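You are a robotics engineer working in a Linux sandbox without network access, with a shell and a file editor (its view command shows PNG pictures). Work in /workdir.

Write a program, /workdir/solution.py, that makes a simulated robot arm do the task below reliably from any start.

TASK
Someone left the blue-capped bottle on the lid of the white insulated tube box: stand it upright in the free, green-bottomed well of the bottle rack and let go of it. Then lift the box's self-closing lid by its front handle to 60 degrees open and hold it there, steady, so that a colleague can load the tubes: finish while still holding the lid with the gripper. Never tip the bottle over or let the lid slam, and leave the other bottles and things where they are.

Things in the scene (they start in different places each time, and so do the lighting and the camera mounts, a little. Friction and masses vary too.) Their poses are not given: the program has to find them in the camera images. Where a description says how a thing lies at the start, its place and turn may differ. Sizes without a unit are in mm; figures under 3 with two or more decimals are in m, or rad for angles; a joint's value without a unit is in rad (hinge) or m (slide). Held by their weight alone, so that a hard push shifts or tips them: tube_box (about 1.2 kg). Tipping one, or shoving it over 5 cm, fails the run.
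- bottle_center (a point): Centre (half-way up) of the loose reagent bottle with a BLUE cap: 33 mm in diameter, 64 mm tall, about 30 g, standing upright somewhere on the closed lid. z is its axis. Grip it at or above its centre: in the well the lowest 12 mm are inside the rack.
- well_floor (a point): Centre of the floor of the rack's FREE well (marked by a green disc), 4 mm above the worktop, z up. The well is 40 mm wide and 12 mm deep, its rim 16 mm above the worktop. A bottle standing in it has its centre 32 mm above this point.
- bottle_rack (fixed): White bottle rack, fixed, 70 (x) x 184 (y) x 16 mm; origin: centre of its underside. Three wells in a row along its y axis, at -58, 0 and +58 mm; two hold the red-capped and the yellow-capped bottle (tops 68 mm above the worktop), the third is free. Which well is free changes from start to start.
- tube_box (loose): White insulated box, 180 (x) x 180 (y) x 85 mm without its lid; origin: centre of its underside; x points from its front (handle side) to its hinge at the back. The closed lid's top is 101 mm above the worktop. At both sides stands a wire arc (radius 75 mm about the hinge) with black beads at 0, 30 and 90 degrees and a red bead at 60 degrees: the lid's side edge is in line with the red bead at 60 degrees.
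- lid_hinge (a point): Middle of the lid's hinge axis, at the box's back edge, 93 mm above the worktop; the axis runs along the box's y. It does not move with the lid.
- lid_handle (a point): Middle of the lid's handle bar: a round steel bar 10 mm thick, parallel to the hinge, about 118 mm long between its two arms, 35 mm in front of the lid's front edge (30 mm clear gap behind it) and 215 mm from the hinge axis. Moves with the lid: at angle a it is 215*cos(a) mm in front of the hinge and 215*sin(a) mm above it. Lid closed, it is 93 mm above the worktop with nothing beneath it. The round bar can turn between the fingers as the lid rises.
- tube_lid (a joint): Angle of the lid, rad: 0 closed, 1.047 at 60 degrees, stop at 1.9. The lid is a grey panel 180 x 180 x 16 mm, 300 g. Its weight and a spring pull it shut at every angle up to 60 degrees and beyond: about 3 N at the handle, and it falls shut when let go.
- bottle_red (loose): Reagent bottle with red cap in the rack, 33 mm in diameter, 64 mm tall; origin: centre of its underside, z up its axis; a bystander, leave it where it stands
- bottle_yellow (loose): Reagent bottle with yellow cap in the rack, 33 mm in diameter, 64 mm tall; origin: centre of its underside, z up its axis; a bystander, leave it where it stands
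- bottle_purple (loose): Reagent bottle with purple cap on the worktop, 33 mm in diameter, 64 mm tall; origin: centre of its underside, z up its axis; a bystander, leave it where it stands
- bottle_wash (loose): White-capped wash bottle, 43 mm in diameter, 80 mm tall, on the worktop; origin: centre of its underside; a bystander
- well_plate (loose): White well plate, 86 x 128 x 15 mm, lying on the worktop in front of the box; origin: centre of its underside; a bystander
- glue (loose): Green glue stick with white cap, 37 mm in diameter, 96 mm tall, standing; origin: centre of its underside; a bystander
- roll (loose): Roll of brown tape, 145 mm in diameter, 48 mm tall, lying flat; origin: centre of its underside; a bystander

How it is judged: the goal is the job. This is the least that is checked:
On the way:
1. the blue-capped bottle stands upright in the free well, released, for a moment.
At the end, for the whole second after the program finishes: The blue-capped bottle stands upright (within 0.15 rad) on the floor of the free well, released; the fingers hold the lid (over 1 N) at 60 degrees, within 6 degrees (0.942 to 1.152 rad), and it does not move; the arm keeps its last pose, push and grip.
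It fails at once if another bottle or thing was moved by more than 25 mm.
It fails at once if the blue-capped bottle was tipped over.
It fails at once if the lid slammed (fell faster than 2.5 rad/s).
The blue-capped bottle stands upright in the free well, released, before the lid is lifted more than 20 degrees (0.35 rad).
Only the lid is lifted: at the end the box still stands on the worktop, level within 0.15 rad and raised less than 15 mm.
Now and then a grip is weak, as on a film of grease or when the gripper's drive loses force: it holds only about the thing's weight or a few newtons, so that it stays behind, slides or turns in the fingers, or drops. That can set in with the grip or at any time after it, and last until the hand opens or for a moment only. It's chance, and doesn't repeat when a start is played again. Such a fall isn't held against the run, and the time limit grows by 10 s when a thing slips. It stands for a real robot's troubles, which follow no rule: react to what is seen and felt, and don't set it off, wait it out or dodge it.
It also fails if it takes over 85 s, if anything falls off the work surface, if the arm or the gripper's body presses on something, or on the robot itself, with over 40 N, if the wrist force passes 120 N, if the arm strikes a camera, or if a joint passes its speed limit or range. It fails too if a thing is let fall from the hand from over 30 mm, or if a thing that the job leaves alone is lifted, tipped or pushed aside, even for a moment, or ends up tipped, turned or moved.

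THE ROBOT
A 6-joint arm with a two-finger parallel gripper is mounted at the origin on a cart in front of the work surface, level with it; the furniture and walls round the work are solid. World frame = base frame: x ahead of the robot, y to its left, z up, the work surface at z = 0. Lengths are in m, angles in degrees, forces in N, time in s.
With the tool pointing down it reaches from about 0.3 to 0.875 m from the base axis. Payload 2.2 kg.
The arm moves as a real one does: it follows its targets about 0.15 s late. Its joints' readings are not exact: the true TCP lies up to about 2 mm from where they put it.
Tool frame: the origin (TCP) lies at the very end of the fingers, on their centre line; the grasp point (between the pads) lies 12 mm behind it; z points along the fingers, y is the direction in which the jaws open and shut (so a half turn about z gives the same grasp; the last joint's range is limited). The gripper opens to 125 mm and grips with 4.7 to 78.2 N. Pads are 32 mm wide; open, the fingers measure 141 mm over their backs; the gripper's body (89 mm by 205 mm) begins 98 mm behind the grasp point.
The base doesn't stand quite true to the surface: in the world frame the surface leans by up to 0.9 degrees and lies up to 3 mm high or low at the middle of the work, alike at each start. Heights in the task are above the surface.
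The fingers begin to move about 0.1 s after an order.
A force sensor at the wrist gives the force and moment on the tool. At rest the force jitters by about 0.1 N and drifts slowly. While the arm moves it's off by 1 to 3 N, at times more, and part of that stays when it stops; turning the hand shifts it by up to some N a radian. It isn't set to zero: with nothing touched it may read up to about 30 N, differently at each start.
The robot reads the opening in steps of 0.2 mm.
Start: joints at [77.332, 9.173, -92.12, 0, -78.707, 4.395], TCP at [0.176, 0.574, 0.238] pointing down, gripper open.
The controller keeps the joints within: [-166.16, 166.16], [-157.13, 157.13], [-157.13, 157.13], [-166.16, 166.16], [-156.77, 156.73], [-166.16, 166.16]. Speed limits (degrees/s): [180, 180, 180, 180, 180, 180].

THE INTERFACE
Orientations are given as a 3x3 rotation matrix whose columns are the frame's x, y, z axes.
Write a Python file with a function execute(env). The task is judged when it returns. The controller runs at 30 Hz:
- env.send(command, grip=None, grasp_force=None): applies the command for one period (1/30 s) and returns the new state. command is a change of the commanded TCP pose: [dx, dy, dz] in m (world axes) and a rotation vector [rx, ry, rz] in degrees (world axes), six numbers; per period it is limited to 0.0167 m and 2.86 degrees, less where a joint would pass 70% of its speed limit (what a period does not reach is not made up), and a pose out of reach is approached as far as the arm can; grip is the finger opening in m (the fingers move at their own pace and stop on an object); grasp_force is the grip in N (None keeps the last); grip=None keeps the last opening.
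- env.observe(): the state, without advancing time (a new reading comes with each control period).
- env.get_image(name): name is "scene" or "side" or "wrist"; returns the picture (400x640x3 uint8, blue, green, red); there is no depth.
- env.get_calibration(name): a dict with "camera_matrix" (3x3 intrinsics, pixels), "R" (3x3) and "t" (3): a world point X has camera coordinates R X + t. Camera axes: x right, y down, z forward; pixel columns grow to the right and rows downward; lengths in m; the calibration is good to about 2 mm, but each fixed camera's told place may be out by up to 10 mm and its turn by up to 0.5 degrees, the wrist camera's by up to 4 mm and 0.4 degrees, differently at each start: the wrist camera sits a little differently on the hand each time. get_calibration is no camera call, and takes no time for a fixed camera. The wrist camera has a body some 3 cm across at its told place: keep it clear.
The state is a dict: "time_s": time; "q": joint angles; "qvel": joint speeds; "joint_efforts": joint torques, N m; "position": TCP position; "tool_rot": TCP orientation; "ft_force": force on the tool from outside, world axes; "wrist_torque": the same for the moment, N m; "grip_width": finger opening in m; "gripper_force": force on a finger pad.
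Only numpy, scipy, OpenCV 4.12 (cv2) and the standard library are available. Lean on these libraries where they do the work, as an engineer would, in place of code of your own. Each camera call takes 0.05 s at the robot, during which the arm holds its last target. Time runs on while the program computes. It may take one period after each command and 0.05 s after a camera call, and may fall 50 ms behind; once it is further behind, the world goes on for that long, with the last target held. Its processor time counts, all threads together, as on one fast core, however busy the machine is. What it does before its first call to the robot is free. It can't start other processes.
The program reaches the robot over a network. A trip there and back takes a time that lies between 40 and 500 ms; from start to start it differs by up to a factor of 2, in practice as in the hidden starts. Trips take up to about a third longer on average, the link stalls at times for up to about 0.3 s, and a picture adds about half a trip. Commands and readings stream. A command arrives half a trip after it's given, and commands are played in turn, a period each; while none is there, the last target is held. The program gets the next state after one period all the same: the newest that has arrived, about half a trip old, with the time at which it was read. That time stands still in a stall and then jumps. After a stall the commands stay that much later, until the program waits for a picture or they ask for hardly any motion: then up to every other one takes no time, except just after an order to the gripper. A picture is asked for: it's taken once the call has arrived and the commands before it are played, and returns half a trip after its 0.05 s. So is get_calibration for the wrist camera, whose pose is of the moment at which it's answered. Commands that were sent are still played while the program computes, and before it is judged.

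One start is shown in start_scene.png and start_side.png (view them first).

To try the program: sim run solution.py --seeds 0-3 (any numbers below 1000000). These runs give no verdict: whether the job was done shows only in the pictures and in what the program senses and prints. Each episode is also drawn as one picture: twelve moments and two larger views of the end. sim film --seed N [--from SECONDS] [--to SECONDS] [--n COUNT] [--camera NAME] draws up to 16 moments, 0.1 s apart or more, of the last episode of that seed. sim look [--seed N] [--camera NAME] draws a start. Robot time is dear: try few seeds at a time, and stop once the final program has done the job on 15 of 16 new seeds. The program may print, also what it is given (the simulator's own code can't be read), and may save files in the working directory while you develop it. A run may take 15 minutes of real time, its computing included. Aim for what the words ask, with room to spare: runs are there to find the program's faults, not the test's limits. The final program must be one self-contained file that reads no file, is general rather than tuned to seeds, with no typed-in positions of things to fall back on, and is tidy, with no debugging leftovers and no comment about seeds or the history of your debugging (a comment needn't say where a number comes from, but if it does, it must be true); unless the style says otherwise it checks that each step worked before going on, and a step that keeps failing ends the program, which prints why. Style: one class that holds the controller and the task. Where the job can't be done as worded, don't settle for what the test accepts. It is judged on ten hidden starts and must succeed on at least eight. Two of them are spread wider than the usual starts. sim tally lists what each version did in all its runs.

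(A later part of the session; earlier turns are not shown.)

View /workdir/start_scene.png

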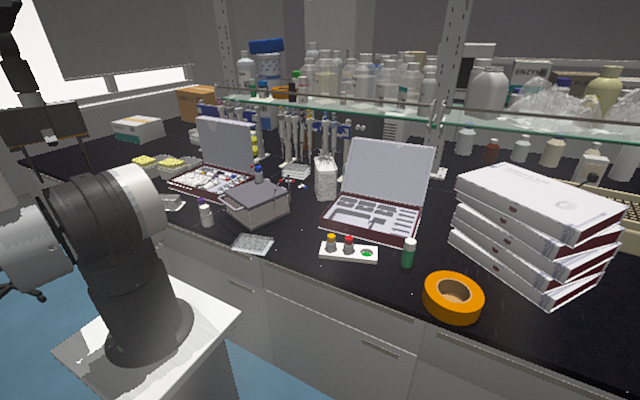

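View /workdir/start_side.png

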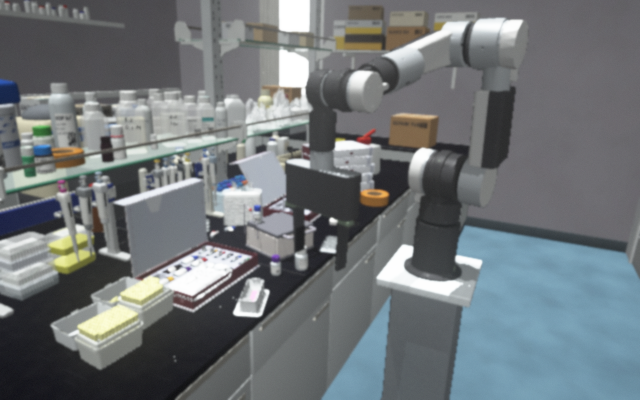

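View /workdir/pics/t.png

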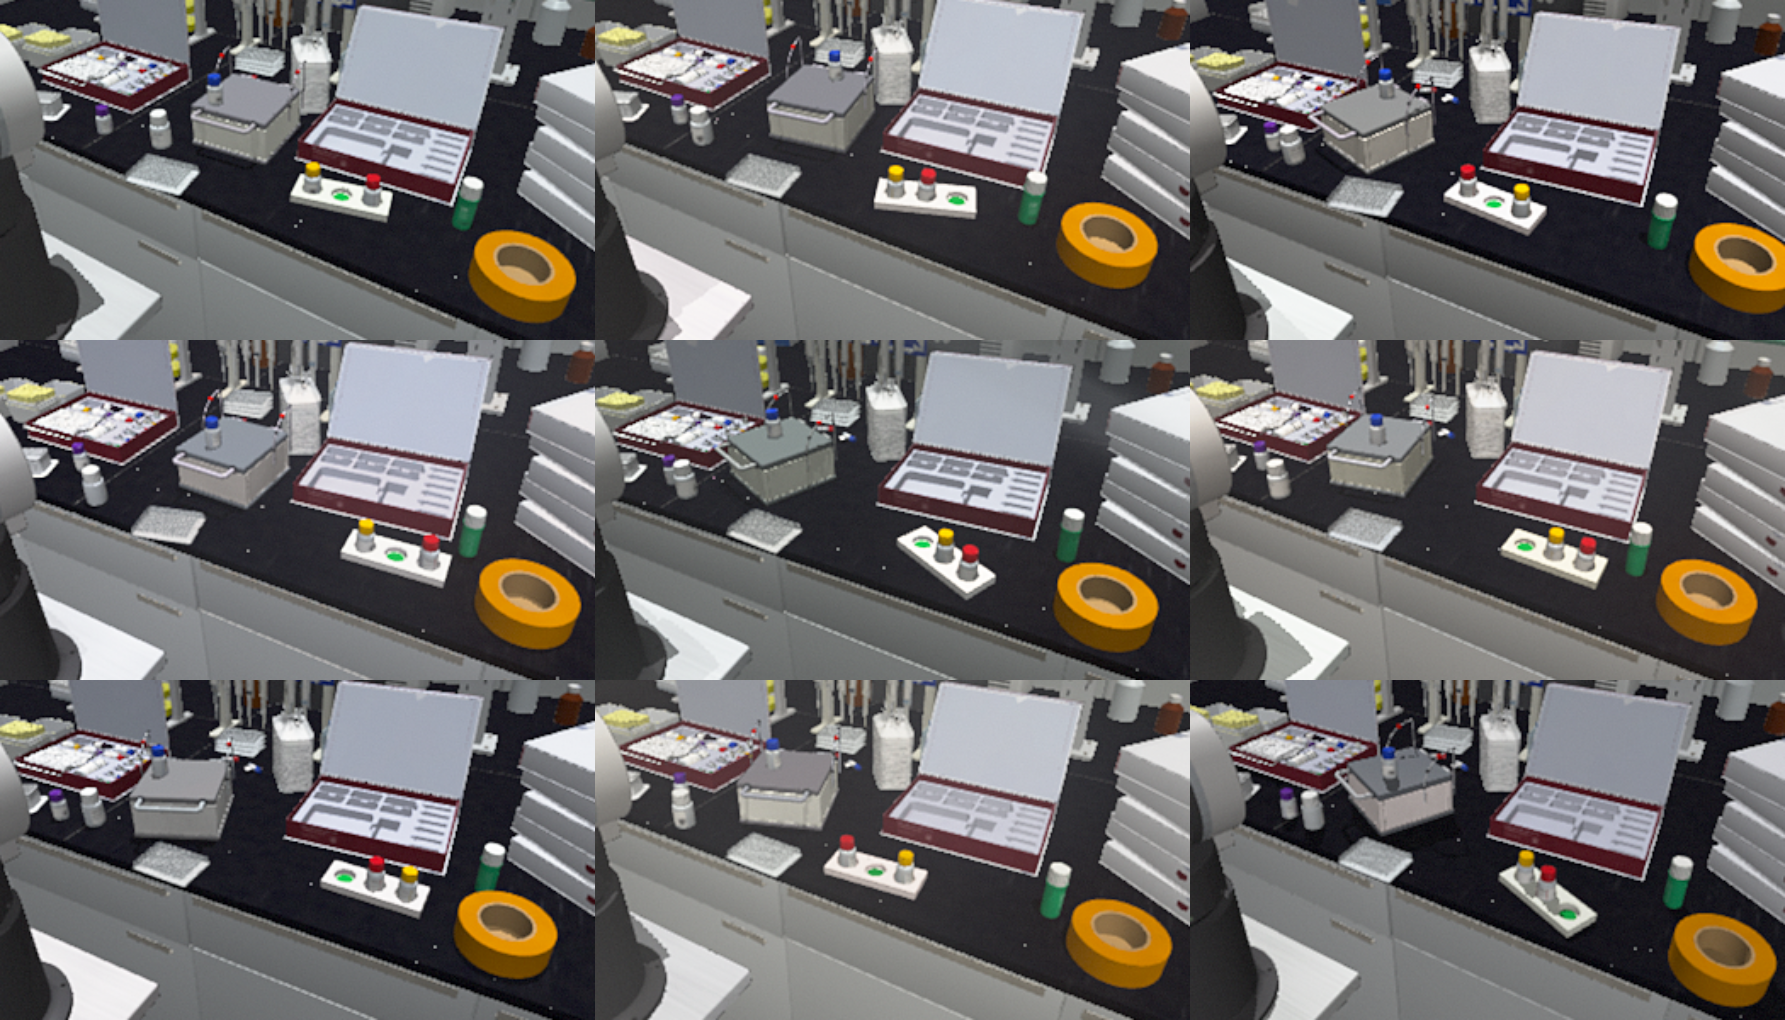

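```bash
cd /workdir; cat > dev/a2.py <<'E'
import numpy as np, cv2, pickle, glob,sys
from scipy.spatial.transform import Rotation as Ro
from scipy.optimize import least_squares
np.set_printoptions(precision=4,suppress=True,linewidth=160)
d=pickle.load(open(sorted(glob.glob('data/p1*'))[-1],'rb'))
H={'blue':((105,122),130,45),'red':((172,188),150,70),'green':((58,80),110,50),'yellow':((18,34),150,80)}
def blobs(im,col):
    h=cv2.cvtColor(im,cv2.COLOR_BGR2HSV);(a,b),s,v=H[col]
    m=(((h[...,0].astype(int)-a)%180<=b-a)&(h[...,1]>=s)&(h[...,2]>=v)).astype(np.uint8)
    n,l,st,c=cv2.connectedComponentsWithStats(m)
    return [(c[i],st[i,4],np.median(h[l==i],0)) for i in range(1,n) if st[i,4]>30]
guess={'cap':('blue',[.565,-.005,.158]),'bl':('red',[.66,.12,.158]),'br':('red',[.64,-.09,.158]),'well':('green',[.45,-.26,.004]),'r':('red',[.455,-.2,.06]),'y':('yellow',[.44,-.32,.06])}
obs=[]
for k,(im,c,s) in enumerate(d['shots']):
    if k==0: continue
    for j,(n,(col,X)) in enumerate(guess.items()):
        p=c['camera_matrix']@(c['R']@X+c['t']);p=p[:2]/p[2]
        b=blobs(im,col)
        if not b: continue
        b=min(b,key=lambda b:np.linalg.norm(b[0]-p))
        if np.linalg.norm(b[0]-p)<35 and 15<b[0][1]<300 and not (n=='well' and k in(3,)): obs.append((k,j,b[0]));print(k,n,p,b, 'dia',2*np.sqrt(b[1]/np.pi)*(c['R']@X+c['t'])[2]/325)
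def res(x):
    r=[];dR=Ro.from_rotvec(x[3:6]).as_matrix()
    for k,j,u in obs:
        c=d['shots'][k][1];p=c['camera_matrix']@(dR@(c['R']@x[6+3*j:9+3*j]+c['t']-x[:3]));r+=list((p[:2]/p[2]-u)/.5)
    return np.r_[r,x[:3]/.0025,x[3:6]/.004]
x=least_squares(res,np.r_[np.zeros(6),np.ravel([g[1] for g in guess.values()])],loss='soft_l1',x_scale=.001)
print(x.x.reshape(-1,3));print(np.sqrt(np.diag(np.linalg.inv(x.jac.T@x.jac))).reshape(-1,3))
for o,r in zip(obs,x.fun.reshape(-1,2)):print(o[:2],r/2)
X=x.x[6:].reshape(-1,3);print(np.linalg.norm(X[1]-X[2]))
ey=X[1]-X[2];ey[2]=0;ey/=np.linalg.norm(ey);ez=np.array([0,0,1.]);ex=np.cross(ey,ez)
h=(X[1]+X[2])/2+.0375*ex-.065*ez
out=[]
for k in (2,3,4,5):
    im,c,s=d['shots'][k];im=cv2.resize(im,None,fx=2,fy=2,interpolation=cv2.INTER_CUBIC);dR=Ro.from_rotvec(x.x[3:6]).as_matrix()
    def pr(a,b,z):
        p=c['camera_matrix']@(dR@(c['R']@(h+a*ex+b*ey+z*ez)+c['t']-x.x[:3]));return tuple(np.round(p[:2]/p[2]*2+.5).astype(int))
    cv2.polylines(im,[np.array([pr(0,.09,.008),pr(0,-.09,.008),pr(-.18,-.09,.008),pr(-.18,.09,.008)])],1,(0,255,0))
    cv2.line(im,pr(-.215,.059,0),pr(-.215,-.059,0),(0,0,255))
    out.append(im[:660,100:900])
cv2.imwrite('pics/t.png',np.vstack([np.hstack(out[:2]),np.hstack(out[2:])]))
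E
python3 dev/a2.py
```

View /workdir/pics/t.png

```text
1 well [509.0952 247.9401] (array([477.4   , 235.7417]), np.int32(240), array([ 69., 187., 192.])) dia 0.027253909233201434
[[-0.      0.      0.    ]
 [ 0.      0.     -0.    ]
 [ 0.565  -0.005   0.158 ]
 [ 0.66    0.12    0.158 ]
 [ 0.64   -0.09    0.158 ]
 [ 0.4618 -0.2215 -0.0217]
 [ 0.455  -0.2     0.06  ]
 [ 0.44   -0.32    0.06  ]]
Traceback (most recent call last):
  File "/workdir/dev/a2.py", line 28, in <module>
    print(x.x.reshape(-1,3));print(np.sqrt(np.diag(np.linalg.inv(x.jac.T@x.jac))).reshape(-1,3))
                                                   ~~~~~~~~~~~~~^^^^^^^^^^^^^^^
numpy.linalg.LinAlgError: Singular matrix
```

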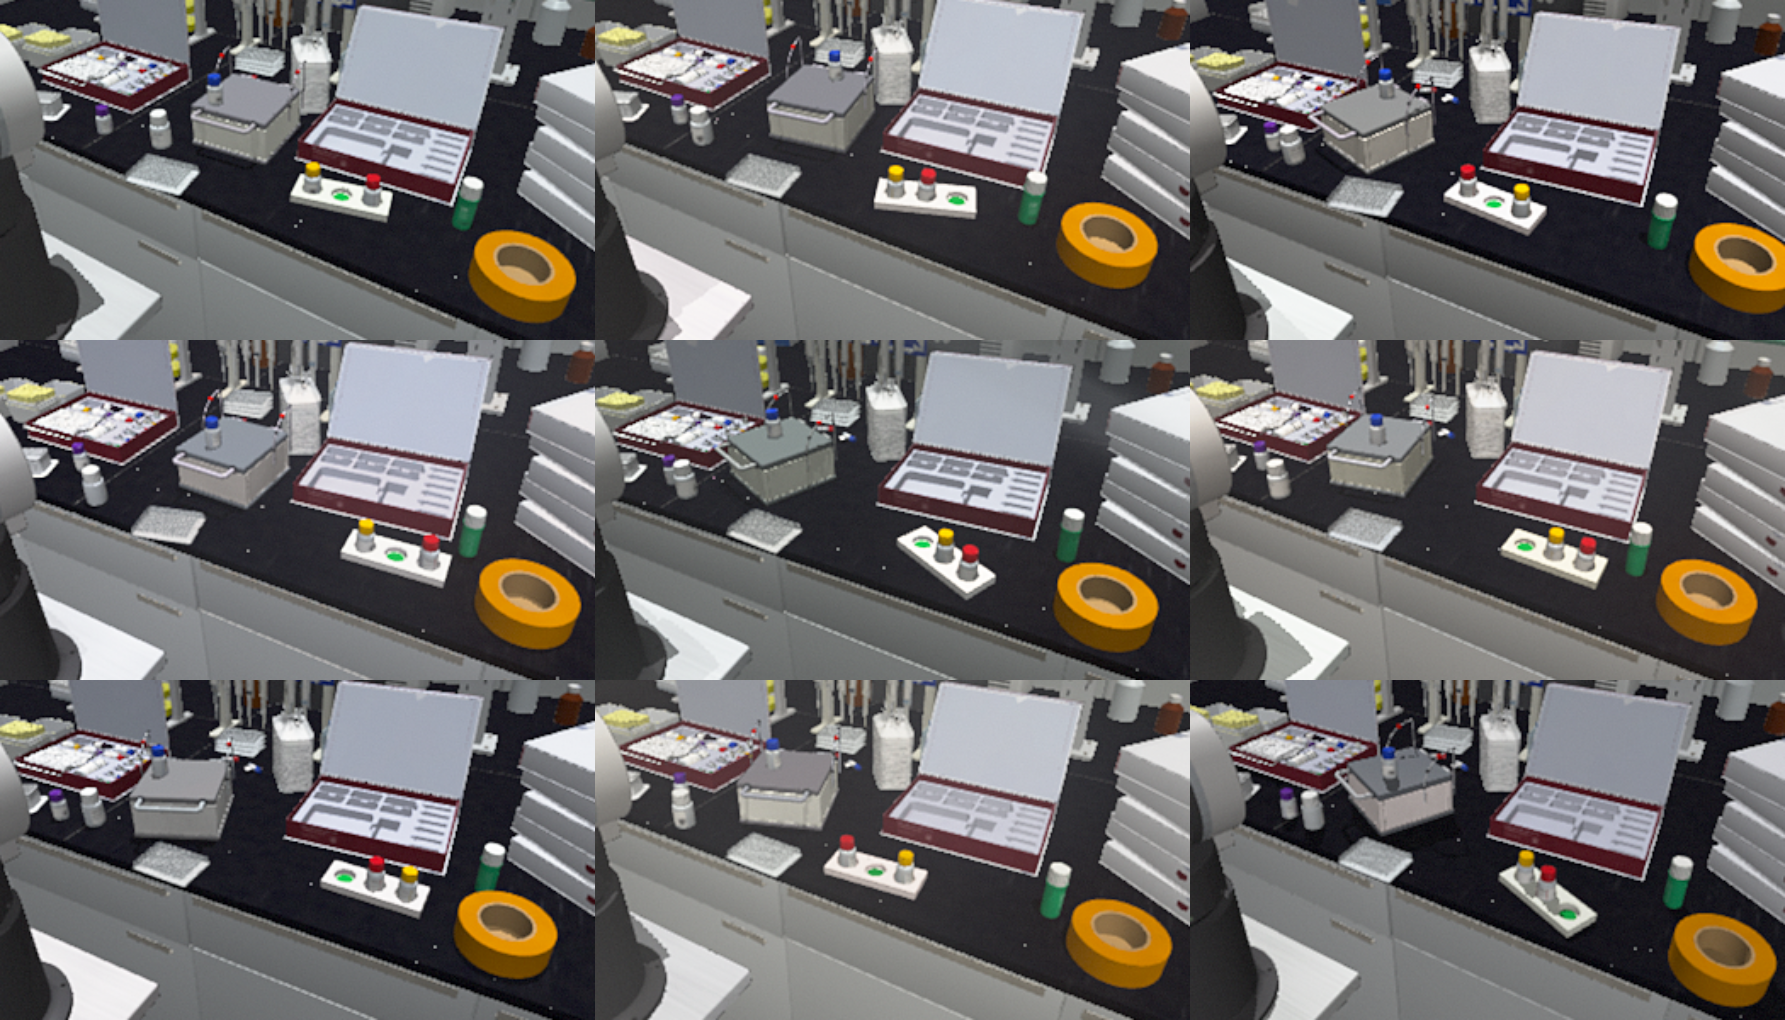

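```bash
cd /workdir; python3 - <<'E'
s=open('dev/a2.py').read()
a=s.index("guess=");b=s.index("obs=[]")
s=s[:a]+'''def bp(k,u,v,z):
    c=d['shots'][k][1];R=c['R'];o=-R.T@c['t'];r=R.T@np.linalg.inv(c['camera_matrix'])@[u,v,1]
    return o+r*(z-o[2])/r[2]
guess={'cap':('blue',bp(1,305,182,.158)),'bl':('red',bp(1,184,78,.158)),'br':('red',bp(1,385,102,.158)),'well':('green',bp(3,503,176,.004)),'r':('red',bp(3,478,176,.06)),'y':('yellow',bp(3,578,190,.06))}
'''+s[b:]
open('dev/a2.py','w').write(s.replace('<35','<15'))
E
python3 dev/a2.py
```

View /workdir/pics/t.png

```text
1 cap [305. 182.] (array([304.8845, 183.3731]), np.int32(528), array([113., 192., 137.])) dia 0.026290403084540788
1 bl [184.  78.] (array([183.7817,  78.2887]), np.int32(142), array([  1. , 209.5, 199. ])) dia 0.012767067152320939
1 br [385. 102.] (array([384.437, 101.837]), np.int32(135), array([  1., 208., 213.])) dia 0.012640239598980639
1 well [477.5677 236.3375] (array([477.4   , 235.7417]), np.int32(240), array([ 69., 187., 192.])) dia 0.027038187293655654
1 y [537.9553 255.2421] (array([536.654 , 255.1027]), np.int32(448), array([ 25., 244., 235.])) dia 0.03306876723112793
2 cap [302.4027 249.3441] (array([301.8856, 250.2736]), np.int32(804), array([113., 188., 132.])) dia 0.0277660698471261
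2 bl [159.2358 131.8517] (array([158.7368, 132.6105]), np.int32(190), array([  1. , 209.5, 206. ])) dia 0.012500555812491402
2 br [396.4988 159.1326] (array([395.5371, 159.2514]), np.int32(175), array([  1., 212., 221.])) dia 0.012214067603232607
3 cap [300.9934  66.8484] (array([300.9635,  68.2523]), np.int32(987), array([113., 200., 231.])) dia 0.028337489783861153
3 r [478. 176.] (array([479.3165, 175.9873]), np.int32(474), array([178. , 189. , 150.5])) dia 0.028470639816135315
3 y [578. 190.] (array([576.5811, 189.6892]), np.int32(666), array([ 25., 244., 234.])) dia 0.034065618001497086
4 cap [193.121 243.637] (array([193.4672, 246.0944]), np.int32(869), array([113., 202., 203.])) dia 0.029742297969145102
4 br [ 93.4789 155.6727] (array([ 89.8   , 160.0389]), np.int32(180), array([  1. , 213.5, 181. ])) dia 0.012773261615015904
4 r [306.951   35.6052] (array([305.1896,  35.803 ]), np.int32(538), array([178., 200., 206.])) dia 0.027791152696246525
5 cap [268.7773 228.9623] (array([270.6404, 231.6035]), np.int32(623), array([113., 198., 204.])) dia 0.029173722712500252
5 br [210.7636 151.0768] (array([209.1757, 154.8514]), np.int32(74), array([  1., 208., 194.])) dia 0.01069992793284175
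5 r [400.9221  30.9971] (array([399.865 ,  32.4082]), np.int32(637), array([178., 197., 210.])) dia 0.028887297854228458
6 well [292.7387 275.171 ] (array([291.261 , 277.7243]), np.int32(341), array([ 69., 172., 212.])) dia 0.028262391800796968
6 y [296.2069 248.6001] (array([294.7159, 252.2545]), np.int32(440), array([ 28., 245., 246.])) dia 0.027231420031692394
7 y [290.9444 274.0431] (array([289.6607, 279.0042]), np.int32(722), array([ 28., 245., 246.])) dia 0.028514448000994647
[[-0.001  -0.0018  0.0024]
 [-0.0009 -0.0012 -0.0001]
 [ 0.5759  0.0513  0.155 ]
 [ 0.6759  0.1642  0.1578]
 [ 0.6548 -0.0255  0.1587]
 [ 0.4716 -0.2075  0.0024]
 [ 0.478  -0.1482  0.0599]
 [ 0.4614 -0.2642  0.0582]]
[[0.0009 0.001  0.0011]
 [0.0029 0.0026 0.0017]
 [0.0004 0.0004 0.001 ]
 [0.0007 0.0017 0.0038]
 [0.0005 0.0005 0.0011]
 [0.0007 0.0007 0.0017]
 [0.0005 0.0011 0.002 ]
 [0.0004 0.0005 0.0013]]
(1, 0) [-0.1753 -0.3208]
(1, 1) [-0.0231 -0.0107]
(1, 2) [-0.2627 -0.2073]
(1, 3) [-0.0863  0.219 ]
(1, 5) [0.0064 0.0824]
(2, 0) [0.2491 0.1464]
(2, 1) [0.0195 0.0091]
(2, 2) [0.2238 0.0958]
(3, 0) [-0.2355  0.1054]
(3, 4) [ 0.2864 -0.2095]
(3, 5) [-0.0288  0.0592]
(4, 0) [0.1095 0.0817]
(4, 2) [0.1373 0.1996]
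(4, 4) [0.1237 0.647 ]
(5, 0) [-0.1431 -0.3455]
(5, 2) [-0.0923 -0.2916]
(5, 4) [ 0.0495 -0.1886]
(6, 3) [-0.1883 -0.0775]
(6, 5) [0.1635 0.2581]
(7, 5) [-0.258  -0.2294]
0.19087375775855503
```

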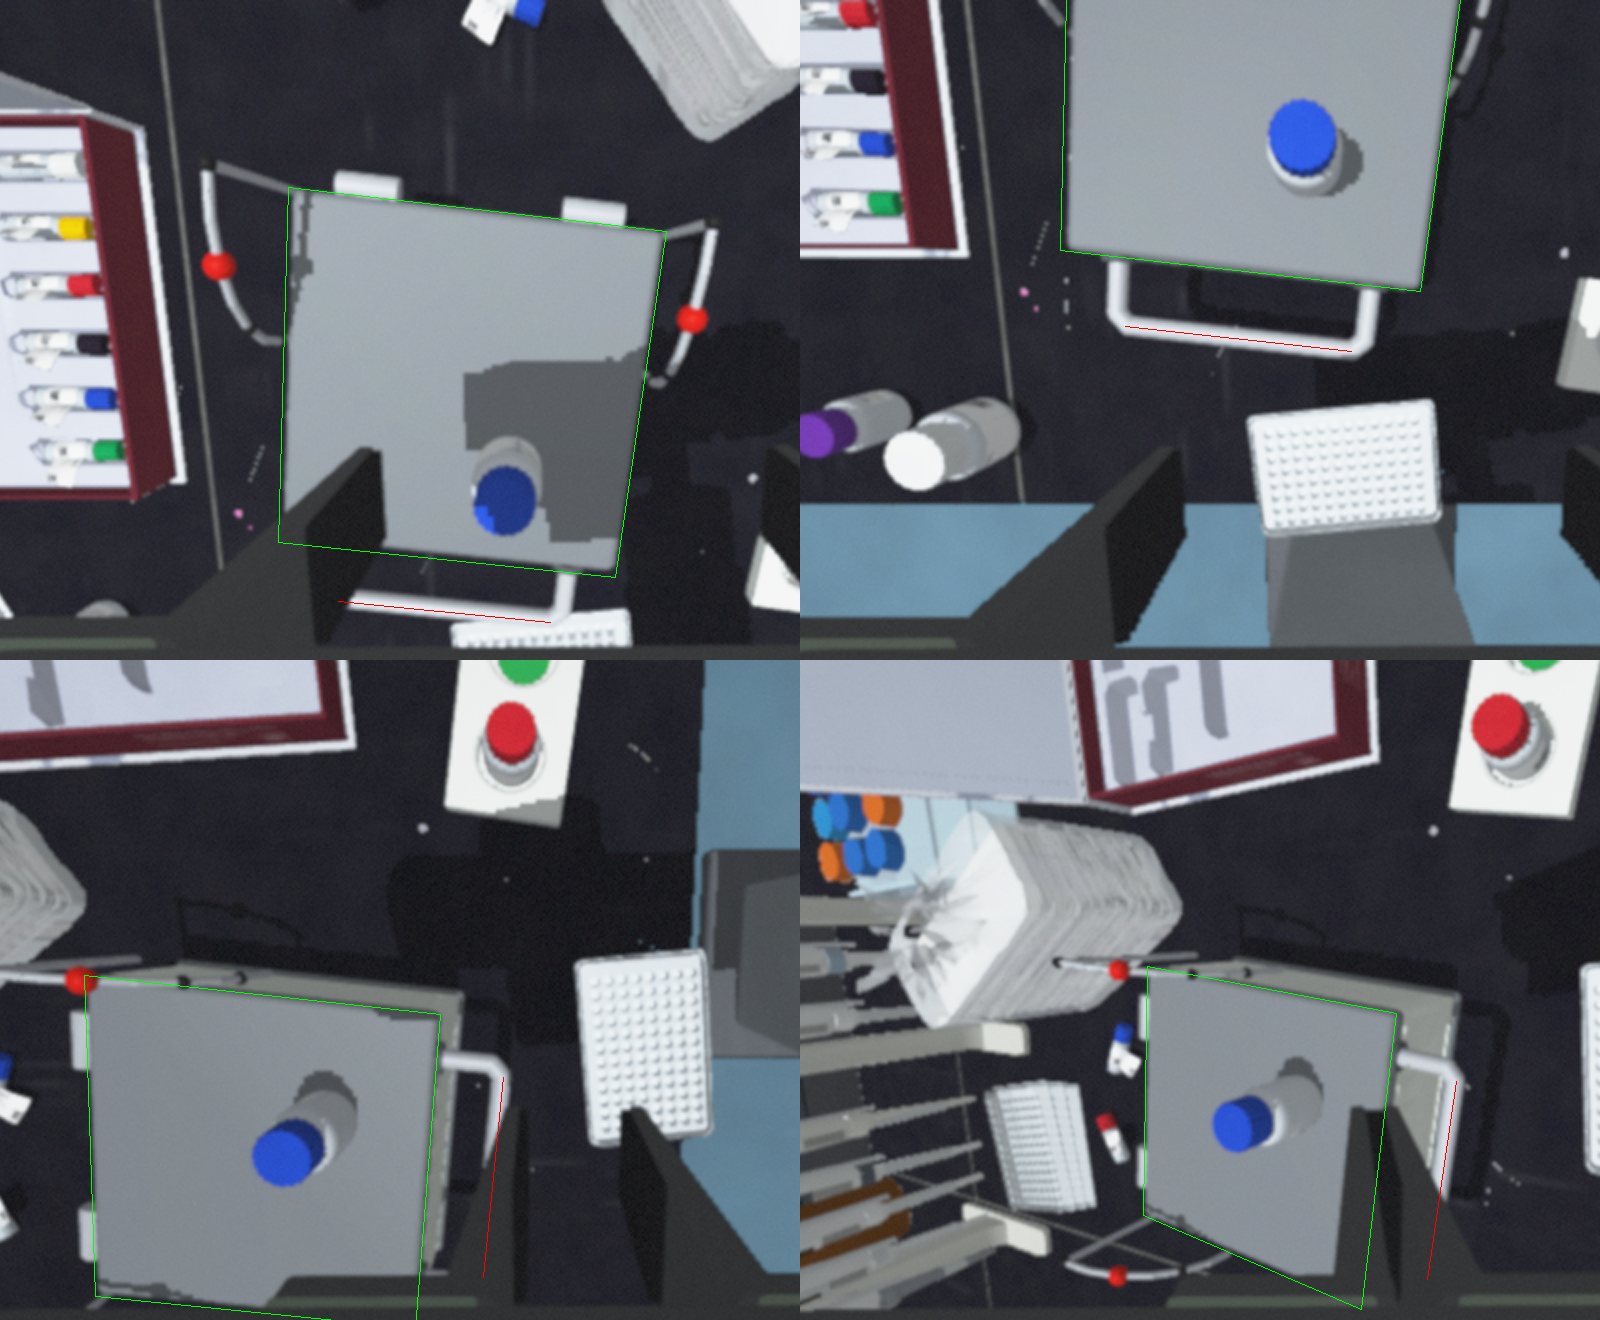

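```bash
cd /workdir; cat > solution.py <<'E'
"""Stand the blue-capped bottle in the rack's free well, then hold the box lid at 60 degrees."""
from itertools import combinations, product

import cv2
import numpy as np
from scipy.optimize import least_squares
from scipy.spatial.transform import Rotation

RATE = 30.0
UP = np.array([0.0, 0.0, 1.0])

# Sizes in m.
CAP_CENTRE = 0.0565          # above the bottle's underside
GRIP_HEIGHT = 0.023          # finger ends above the bottle's underside
BOTTLE_WIDTH = 0.033
WELL_PITCH = 0.058
WELL_DEPTH = 0.012
LID_TOP = 0.101
LID_SIDE = 0.180
HINGE_HEIGHT = 0.093
ARC_RADIUS = 0.075
BEAD_SPACING = 0.191
HANDLE_RADIUS = 0.215
BAR_WIDTH = 0.010
BAR_DEPTH = 0.017            # bar's centre behind the finger ends
LID_ANGLE = np.radians(60)
HANDLE_LEAN = np.radians(20)
BEAD_HEIGHT = HINGE_HEIGHT + ARC_RADIUS * np.sin(LID_ANGLE)

# Colour: first hue, hue span, least saturation, least value (OpenCV's scales).
COLOURS = {"blue": (106, 16, 130, 45), "red": (172, 16, 150, 70),
           "green": (58, 22, 105, 50), "yellow": (18, 16, 150, 70)}
# Landmark: colour, diameter, height above the worktop.
LANDMARKS = {"cap": ("blue", 0.027, LID_TOP + CAP_CENTRE),
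             "left bead": ("red", 0.012, BEAD_HEIGHT),
             "right bead": ("red", 0.012, BEAD_HEIGHT),
             "well": ("green", 0.028, 0.004),
             "red cap": ("red", 0.027, 0.004 + CAP_CENTRE),
             "yellow cap": ("yellow", 0.027, 0.004 + CAP_CENTRE)}


class TubeBoxTask:
    def __init__(self, env):
        self.env = env
        self.state = env.observe()
        self.position = np.array(self.state["position"])     # commanded pose
        self.rotation = np.array(self.state["tool_rot"])
        self.intrinsics = self.told_mount = self.mount = None
        self.views = []
        self.marks = {}

    # ------------------------------------------------------------------ motion

    @staticmethod
    def hand(yaw, lean=0.0, nod=0.0):
        """Tool pointing down, camera side towards `yaw`; `lean` swings the fingers
        to the left of that direction and `nod` towards it."""
        return Rotation.from_euler("ZXY", [yaw, np.pi + lean, nod]).as_matrix()

    def step(self, position=None, rotation=None, **grip):
        command = np.zeros(6)
        if position is not None:
            command[:3] = position - self.position
            self.position = np.array(position)
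        if rotation is not None:
            command[3:] = Rotation.from_matrix(rotation @ self.rotation.T).as_rotvec(degrees=True)
            self.rotation = np.array(rotation)
        self.state = self.env.send(command, **grip)

    def wait(self, seconds, **grip):
        for _ in range(round(seconds * RATE)):
            self.step(**grip)

    @staticmethod
    def ramp(seconds):
        u = np.linspace(0, 1, int(np.ceil(seconds * RATE)) + 1)[1:]
        return u * u * (3 - 2 * u)

    def move(self, position, rotation=None, speed=0.35, stop=None):
        """Smooth straight move. Returns False if `stop()` cut it short."""
        p0, r0 = self.position, self.rotation
        shift = position - p0
        turn = Rotation.from_matrix((r0 if rotation is None else rotation) @ r0.T).as_rotvec()
        distance = np.linalg.norm(shift)
        seconds = max(1.5 * distance / speed, np.sqrt(6 * distance / 1.2),
                      1.5 * np.linalg.norm(turn) / np.radians(80), 0.15)
        for u in self.ramp(seconds):
            self.step(p0 + u * shift, Rotation.from_rotvec(u * turn).as_matrix() @ r0)
            if stop and stop():
                return False
        return True

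    def settle(self, tolerance=0.0004):
        """Wait until fresh readings show the arm at rest."""
        self.wait(0.2)
        track = []
        for _ in range(60):
            self.step()
            if track and self.state["time_s"] == track[-1]["time_s"]:
                continue
            track = track[-3:] + [self.state]
            drift = np.linalg.norm(track[-1]["position"] - track[0]["position"])
            if len(track) == 4 and drift < tolerance and np.abs(self.state["qvel"]).max() < 2:
                return

    def go(self, position, rotation=None, speed=0.35):
        """Move through free space, come to rest and make up for any motion that was lost."""
        rotation = self.rotation if rotation is None else rotation
        for _ in range(3):
            self.move(position, rotation, speed)
            self.settle()
            miss = np.linalg.norm(self.state["position"] - position)
            twist = Rotation.from_matrix(self.state["tool_rot"] @ rotation.T).magnitude()
            if miss < 0.0015 and twist < 0.007:
                return
            self.position = np.array(self.state["position"])
            self.rotation = np.array(self.state["tool_rot"])
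        raise RuntimeError(f"the arm does not reach {np.round(position, 3)}")

    def set_fingers(self, opening, force=None):
        """Order an opening and wait until the fingers stand still; returns their width."""
        self.wait(0.4, grip=opening, grasp_force=force)
        widths = {}
        for _ in range(60):
            self.step()
            widths[self.state["time_s"]] = self.state["grip_width"]
            last = list(widths.values())[-5:]
            if len(last) == 5 and np.ptp(last) < 0.0005:
                break
        return self.state["grip_width"]

    def mean_force(self):
        readings = []
        for _ in range(6):
            self.step()
            readings.append(self.state["ft_force"])
        return np.mean(readings, axis=0)

    # ------------------------------------------------------------------ vision

    def look(self):
        """Wrist picture with the tool pose it was taken from and its coloured blobs."""
        image = self.env.get_image("wrist")
        self.state = self.env.observe()
        position, rotation = np.array(self.state["position"]), np.array(self.state["tool_rot"])
        if self.mount is None:
            told = self.env.get_calibration("wrist")
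            self.intrinsics = np.array(told["camera_matrix"])
            axes = np.array(told["R"]).T
            self.told_mount = (rotation.T @ (-axes @ told["t"] - position), rotation.T @ axes)
            self.mount = self.told_mount
        hsv = cv2.cvtColor(image, cv2.COLOR_BGR2HSV)
        return {"position": position, "rotation": rotation, "hsv": hsv,
                "blobs": {colour: self.blobs(hsv, colour) for colour in COLOURS}}

    @staticmethod
    def blobs(hsv, colour):
        """(centre, diameter, roundness) of each patch of a colour that lies wholly in the picture."""
        hue, span, saturation, value = COLOURS[colour]
        mask = cv2.inRange(hsv, (hue, saturation, value), (hue + span, 255, 255))
        if hue + span >= 180:
            mask |= cv2.inRange(hsv, (0, saturation, value), (hue + span - 180, 255, 255))
        found = []
        for contour in cv2.findContours(mask, cv2.RETR_EXTERNAL, cv2.CHAIN_APPROX_NONE)[0]:
            x, y, w, h = cv2.boundingRect(contour)
            m = cv2.moments(contour)
            if m["m00"] < 20 or min(x, y) == 0 or x + w == mask.shape[1]:
                continue
            radius = np.sqrt(m["m00"] / np.pi)
            found.append((np.array([m["m10"], m["m01"]]) / m["m00"], 2 * radius + 1,
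                          radius / cv2.minEnclosingCircle(contour)[1]))
        return found

    def camera(self, view):
        offset, axes = self.mount
        return view["position"] + view["rotation"] @ offset, view["rotation"] @ axes

    def project(self, view, points):
        """Pixels and depths of world points."""
        centre, axes = self.camera(view)
        q = (points - centre) @ axes @ self.intrinsics.T
        return q[..., :2] / q[..., 2:], q[..., 2]

    def back_project(self, view, pixel, height):
        centre, axes = self.camera(view)
        ray = axes @ np.linalg.solve(self.intrinsics, [*pixel, 1.0])
        return centre + ray * (height - centre[2]) / ray[2]

    def candidates(self, view, name, height=None, roundness=0.7):
        """(point, pixel) of each blob that has a landmark's colour and size."""
        colour, diameter, usual_height = LANDMARKS[name]
        found = []
        for pixel, size, shape in view["blobs"][colour]:
            point = self.back_project(view, pixel, usual_height if height is None else height)
            size *= self.project(view, point)[1] / self.intrinsics[0, 0]
            if 0.75 < size / diameter < 1.35 and shape > roundness:
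                found.append((point, pixel))
        return found

    def sighting(self, view, name, near, within=0.015):
        """The candidate for a landmark that is nearest to a point, or None."""
        found = self.candidates(view, name, near[2], roundness=0.78)
        best = min(found, key=lambda c: np.linalg.norm(c[0] - near), default=None)
        return best if best and np.linalg.norm(best[0] - near) < within else None

    @staticmethod
    def box_frame(left, right):
        """Middle of the hinge and the box's axes, from the two red beads."""
        across = left - right
        axes = Rotation.from_euler("z", np.arctan2(-across[0], across[1])).as_matrix()
        bead = ARC_RADIUS * np.array([-np.cos(LID_ANGLE), 0, np.sin(LID_ANGLE)])
        return (left + right) / 2 - axes @ bead, axes

    def spot_box(self, view):
        """The pair of red beads that has a grey lid in front of it."""
        best, best_score = {}, 0.6
        grid = np.array([[-x, y, LID_TOP - HINGE_HEIGHT] for x, y in product(
            np.linspace(0.05, 0.95, 9) * LID_SIDE, np.linspace(-0.45, 0.45, 9) * LID_SIDE)])
        for (a, _), (b, _) in combinations(self.candidates(view, "left bead"), 2):
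            error = abs(np.linalg.norm(a - b) - BEAD_SPACING)
            if error > 0.012:
                continue
            left, right = (a, b) if np.cross(a, b)[2] < 0 else (b, a)
            hinge, axes = self.box_frame(left, right)
            pixels = self.project(view, hinge + grid @ axes.T)[0]
            u, v = np.clip(pixels, 0, np.array(view["hsv"].shape[1::-1]) - 1).astype(int).T
            _, saturation, value = view["hsv"][v, u].T
            score = np.mean((saturation < 60) & (value > 55)) - 10 * error
            if score > best_score:
                best, best_score = {"left bead": left, "right bead": right}, score
        return best

    def spot_rack(self, view):
        """A green disc, a red cap and a yellow cap that stand in a row like the rack's wells."""
        names = ("well", "red cap", "yellow cap")
        best, least = {}, 0.02
        for trio in product(*(self.candidates(view, name, roundness=0.55) for name in names)):
            points = [point for point, _ in trio]
            gaps = sorted(np.linalg.norm((a - b)[:2]) for a, b in combinations(points, 2))
            error = np.abs(gaps - WELL_PITCH * np.array([1, 1, 2])).sum()
            if error < least:
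                best, least = dict(zip(names, points)), error
        return best

    def spot_cap_on_lid(self, view):
        hinge, axes = self.box()
        for point, _ in self.candidates(view, "cap"):
            x, y, _ = (point - hinge) @ axes
            if -LID_SIDE < x < 0 and abs(y) < LID_SIDE / 2:
                return {"cap": point}
        return {}

    def box(self):
        return self.box_frame(self.marks["left bead"], self.marks["right bead"])

    def box_yaw(self):
        axes = self.box()[1]
        return np.arctan2(axes[1, 0], axes[0, 0])

    def rack_yaw(self):
        row = max((self.marks[name] - self.marks["well"] for name in ("red cap", "yellow cap")),
                  key=np.linalg.norm)
        return np.arctan(-row[0] / row[1])

    def refine(self):
        """Fit the landmarks and the wrist camera's true mount to all the survey's pictures."""
        names = list(self.marks)
        seen = []
        for view, (index, name) in product(self.views, enumerate(names)):
            found = self.sighting(view, name, self.marks[name])
            ray = self.camera(view)[0] - self.marks[name]
            shaded_by_rim = name == "well" and np.linalg.norm(ray[:2]) > 0.36 * ray[2]
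            if found and not shaded_by_rim:
                seen.append((view["position"], view["rotation"], index, found[1]))
        positions, rotations, indices, pixels = map(np.array, zip(*seen))
        missed = [name for index, name in enumerate(names) if index not in indices]
        if missed:
            raise RuntimeError(f"no clear picture of {', '.join(missed)}")
        heights = np.array([LANDMARKS[name][2] for name in names])
        offset, axes = self.told_mount

        def mount(x):
            return offset + x[:3], axes @ Rotation.from_rotvec(x[3:6]).as_matrix()

        def residuals(x):
            points = x[6:].reshape(-1, 3)
            centre, camera_axes = mount(x)
            in_tool = np.einsum("ni,nij->nj", points[indices] - positions, rotations)
            q = (in_tool - centre) @ camera_axes @ self.intrinsics.T
            return np.r_[(q[:, :2] / q[:, 2:] - pixels).ravel() / 0.5,
                         x[:3] / 0.0025, x[3:6] / 0.004, (points[:, 2] - heights) / 0.005]

        start = np.r_[np.zeros(6), np.ravel([self.marks[name] for name in names])]
        fit = least_squares(residuals, start, loss="soft_l1", x_scale=0.001, ftol=1e-4, max_nfev=20)
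        self.mount = mount(fit.x)
        self.marks = dict(zip(names, fit.x[6:].reshape(-1, 3)))

    def view_from_above(self, point, yaw, height):
        """Take a picture with the camera right over a point and the finger ends at a height."""
        rotation = self.hand(yaw)
        position = point - rotation @ self.mount[0]
        position[2] = height
        self.travel(position, rotation)
        return self.look()

    def travel(self, position, rotation, clear=0.21):
        """Go to a pose; a long way is made above the things on the worktop."""
        if np.linalg.norm((position - self.position)[:2]) > 0.1:
            if self.position[2] < clear - 0.001:
                self.move(np.r_[self.position[:2], clear])
            if position[2] < clear:
                self.move(np.r_[position[:2], clear], rotation)
        self.go(position, rotation)

    # ------------------------------------------------------------------ task

    def survey(self):
        """Sweep the space in reach for box and rack, then measure both from close by."""
        for bearing, reach in [(0, 0.58), (-36, 0.52), (-18, 0.46), (18, 0.55), (-55, 0.52)]:
            bearing = np.radians(bearing)
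            self.go(np.array([reach * np.cos(bearing), reach * np.sin(bearing), 0.33]),
                    self.hand(0, nod=np.radians(10)), speed=0.45)
            view = self.look()
            self.views.append(view)
            self.marks = self.spot_box(view) | self.spot_rack(view) | self.marks
            if "left bead" in self.marks and "well" in self.marks:
                break
        else:
            raise RuntimeError("the tube box and the rack's free well were not both found")
        for turn in (0, -np.pi / 2):
            self.views.append(self.view_from_above(self.marks["well"], self.rack_yaw() + turn, 0.15))
        hinge, axes = self.box()
        self.views.append(self.view_from_above(hinge + axes @ [-0.06, -0.03, 0],
                                               self.box_yaw() - np.pi / 2, 0.26))
        for view in self.views:
            self.marks |= self.spot_cap_on_lid(view)
        if "cap" not in self.marks:
            raise RuntimeError("the blue-capped bottle was not found on the lid")
        self.refine()
        self.go(self.marks["cap"] + 0.035 * UP)
        self.views.append(self.look())
        self.refine()

    def bottle_lost(self):
        return self.state["grip_width"] < BOTTLE_WIDTH - 0.004

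    def cap_in_hand(self):
        """The cap's place in the tool frame, were the bottle still at its gripped height."""
        view = self.look()
        expected = view["position"] + (CAP_CENTRE - GRIP_HEIGHT) * UP
        found = self.sighting(view, "cap", expected)
        return None if found is None else (found[0] - view["position"]) @ view["rotation"]

    def move_bottle(self):
        cap, well = self.marks["cap"], self.marks["well"]
        self.step(grip=0.06)
        self.go(cap + (GRIP_HEIGHT - CAP_CENTRE) * UP, speed=0.12)
        width = self.set_fingers(0.0, 20)
        print("width", width, self.cap_in_hand())
        self.go(self.position + 0.015 * UP, speed=0.1)
        print("lifted", self.cap_in_hand())
        clear = 0.185 + GRIP_HEIGHT
        self.move(np.r_[self.position[:2], clear], speed=0.2)
        self.move(np.r_[well[:2], clear], self.hand(self.rack_yaw() - np.pi / 2), speed=0.3)
        self.go(well + (GRIP_HEIGHT + 0.075) * UP, speed=0.25)
        held = self.cap_in_hand()
        print("over", held)
        target = well + GRIP_HEIGHT * UP - self.rotation @ (held * [1, 1, 0])
        self.go(target + (WELL_DEPTH + 0.005) * UP, speed=0.15)
        print("rim", self.cap_in_hand())
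        zero = self.mean_force()
        while self.position[2] > target[2] - 0.006 and (self.state["ft_force"] - zero)[2] < 2.0:
            self.step(self.position - (0.015 if self.position[2] > target[2] + 0.004 else 0.006) / RATE * UP)
        print("touch", self.state["position"] - target, self.position - target)
        self.move(np.r_[self.position[:2], self.state["position"][2]])
        self.set_fingers(0.06)
        self.go(self.position + 0.08 * UP, speed=0.2)
        print("placed", self.sighting(self.look(), "cap", well + CAP_CENTRE * UP), well)

    def open_lid(self):
        hinge, axes = self.box()
        rotation = self.hand(self.box_yaw() - np.pi / 2, lean=HANDLE_LEAN)

        def grip_pose(angle):
            bar = hinge + axes @ [-np.cos(angle), 0, np.sin(angle)] * HANDLE_RADIUS
            return bar + BAR_DEPTH * rotation[:, 2]

        self.step(grip=0.028)
        self.travel(grip_pose(0) - 0.06 * rotation[:, 2], rotation, clear=0.15)
        self.look()
        self.go(grip_pose(0), speed=0.08)
        self.look()
        zero = self.mean_force()
        print("bar", self.set_fingers(0.0, 20), self.mean_force() - zero)
        for u in self.ramp(4.5):
            self.step(grip_pose(u * LID_ANGLE))
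        self.settle()
        print("end", self.state["grip_width"], (self.mean_force() - zero) @ axes)
        self.look()

    def run(self):
        self.survey()
        self.move_bottle()
        self.open_lid()


def execute(env):
    try:
        TubeBoxTask(env).run()
    except RuntimeError as reason:
        print(f"Stopped: {reason}")
E
cat > dev/harness.py <<'E'

# ---- dev harness
import pickle as _pk, time as _tm
np.set_printoptions(precision=4,suppress=True,linewidth=160)
class _Env:
    def __init__(s,e): s.e=e;s.log=[];s.ims=[];s.cal=None;s.task=None
    def send(s,c,**k):
        r=s.e.send(c,**k);s.log.append((s.task.position.copy(),k,r));return r
    def observe(s): return s.e.observe()
    def get_image(s,n):
        i=s.e.get_image(n);s.ims.append((n,i,s.e.observe()));return i
    def get_calibration(s,n): return s.e.get_calibration(n)
def execute(env):
    e=_Env(env);t=TubeBoxTask(e);e.task=t
    if '_hook' in globals(): _hook(t)
    try: t.run()
    except RuntimeError as r: print('Stopped:',r)
    finally:
        name='data/r_%d.pkl'%(int(_tm.time()*1000)%10**9)
        print(name,'t=%.1f'%t.state['time_s'],'mount',(t.mount[0]-t.told_mount[0])*1000,'yaws %.0f %.0f'%(np.degrees(t.box_yaw()),np.degrees(t.rack_yaw())) if len(t.marks)>=5 else '')
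        print({k:v.round(4).tolist() for k,v in t.marks.items()})
        _pk.dump(dict(log=e.log,ims=e.ims,marks=t.marks,mount=t.mount,told=t.told_mount,K=t.intrinsics),open(name,'wb'))
E
cat > dev/go.sh <<'E'
cd /workdir; cat solution.py dev/harness.py $2 > dev/run.py; sim run dev/run.py --seeds $1
E
cat > dev/show.py <<'E'
import numpy as np,cv2,pickle,glob,sys
np.set_printoptions(precision=1,suppress=True,linewidth=160)
f=sys.argv[1] if sys.argv[1].endswith('pkl') else sorted(glob.glob('data/r_*'))[int(sys.argv[1])]
d=pickle.load(open(f,'rb'))
if len(sys.argv)>2:
    a,b,st=map(float,sys.argv[2:5]);L=[l for l in d['log'] if a<=l[2]['time_s']<=b];f0=L[0][2]['ft_force']
    for p,k,s in L[::int(st)]: print('%.2f'%s['time_s'],s['position']*1000,(p-s['position'])*1000,s['ft_force']-f0,'w %.1f f %.1f'%(s['grip_width']*1000,s['gripper_force']),k or '')
else:
    ims=[cv2.putText(cv2.resize(i,(480,300),interpolation=cv2.INTER_AREA),'%.1f'%s['time_s'],(5,290),0,.7,(0,255,255),2) for n,i,s in d['ims']]
    while len(ims)%4: ims.append(ims[0]*0)
    cv2.imwrite('pics/t.png',np.vstack([np.hstack(ims[i:i+4]) for i in range(0,len(ims),4)]))
E
python3 -c "
from solution import *
print(TubeBoxTask.hand(-np.pi/2,lean=.35).round(2));print(TubeBoxTask.hand(0,nod=.2).round(2))"
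```

```text
[[ 0.   -0.94  0.34]
 [-1.   -0.    0.  ]
 [ 0.   -0.34 -0.94]]
[[ 0.98  0.    0.2 ]
 [ 0.   -1.   -0.  ]
 [ 0.2   0.   -0.98]]
```

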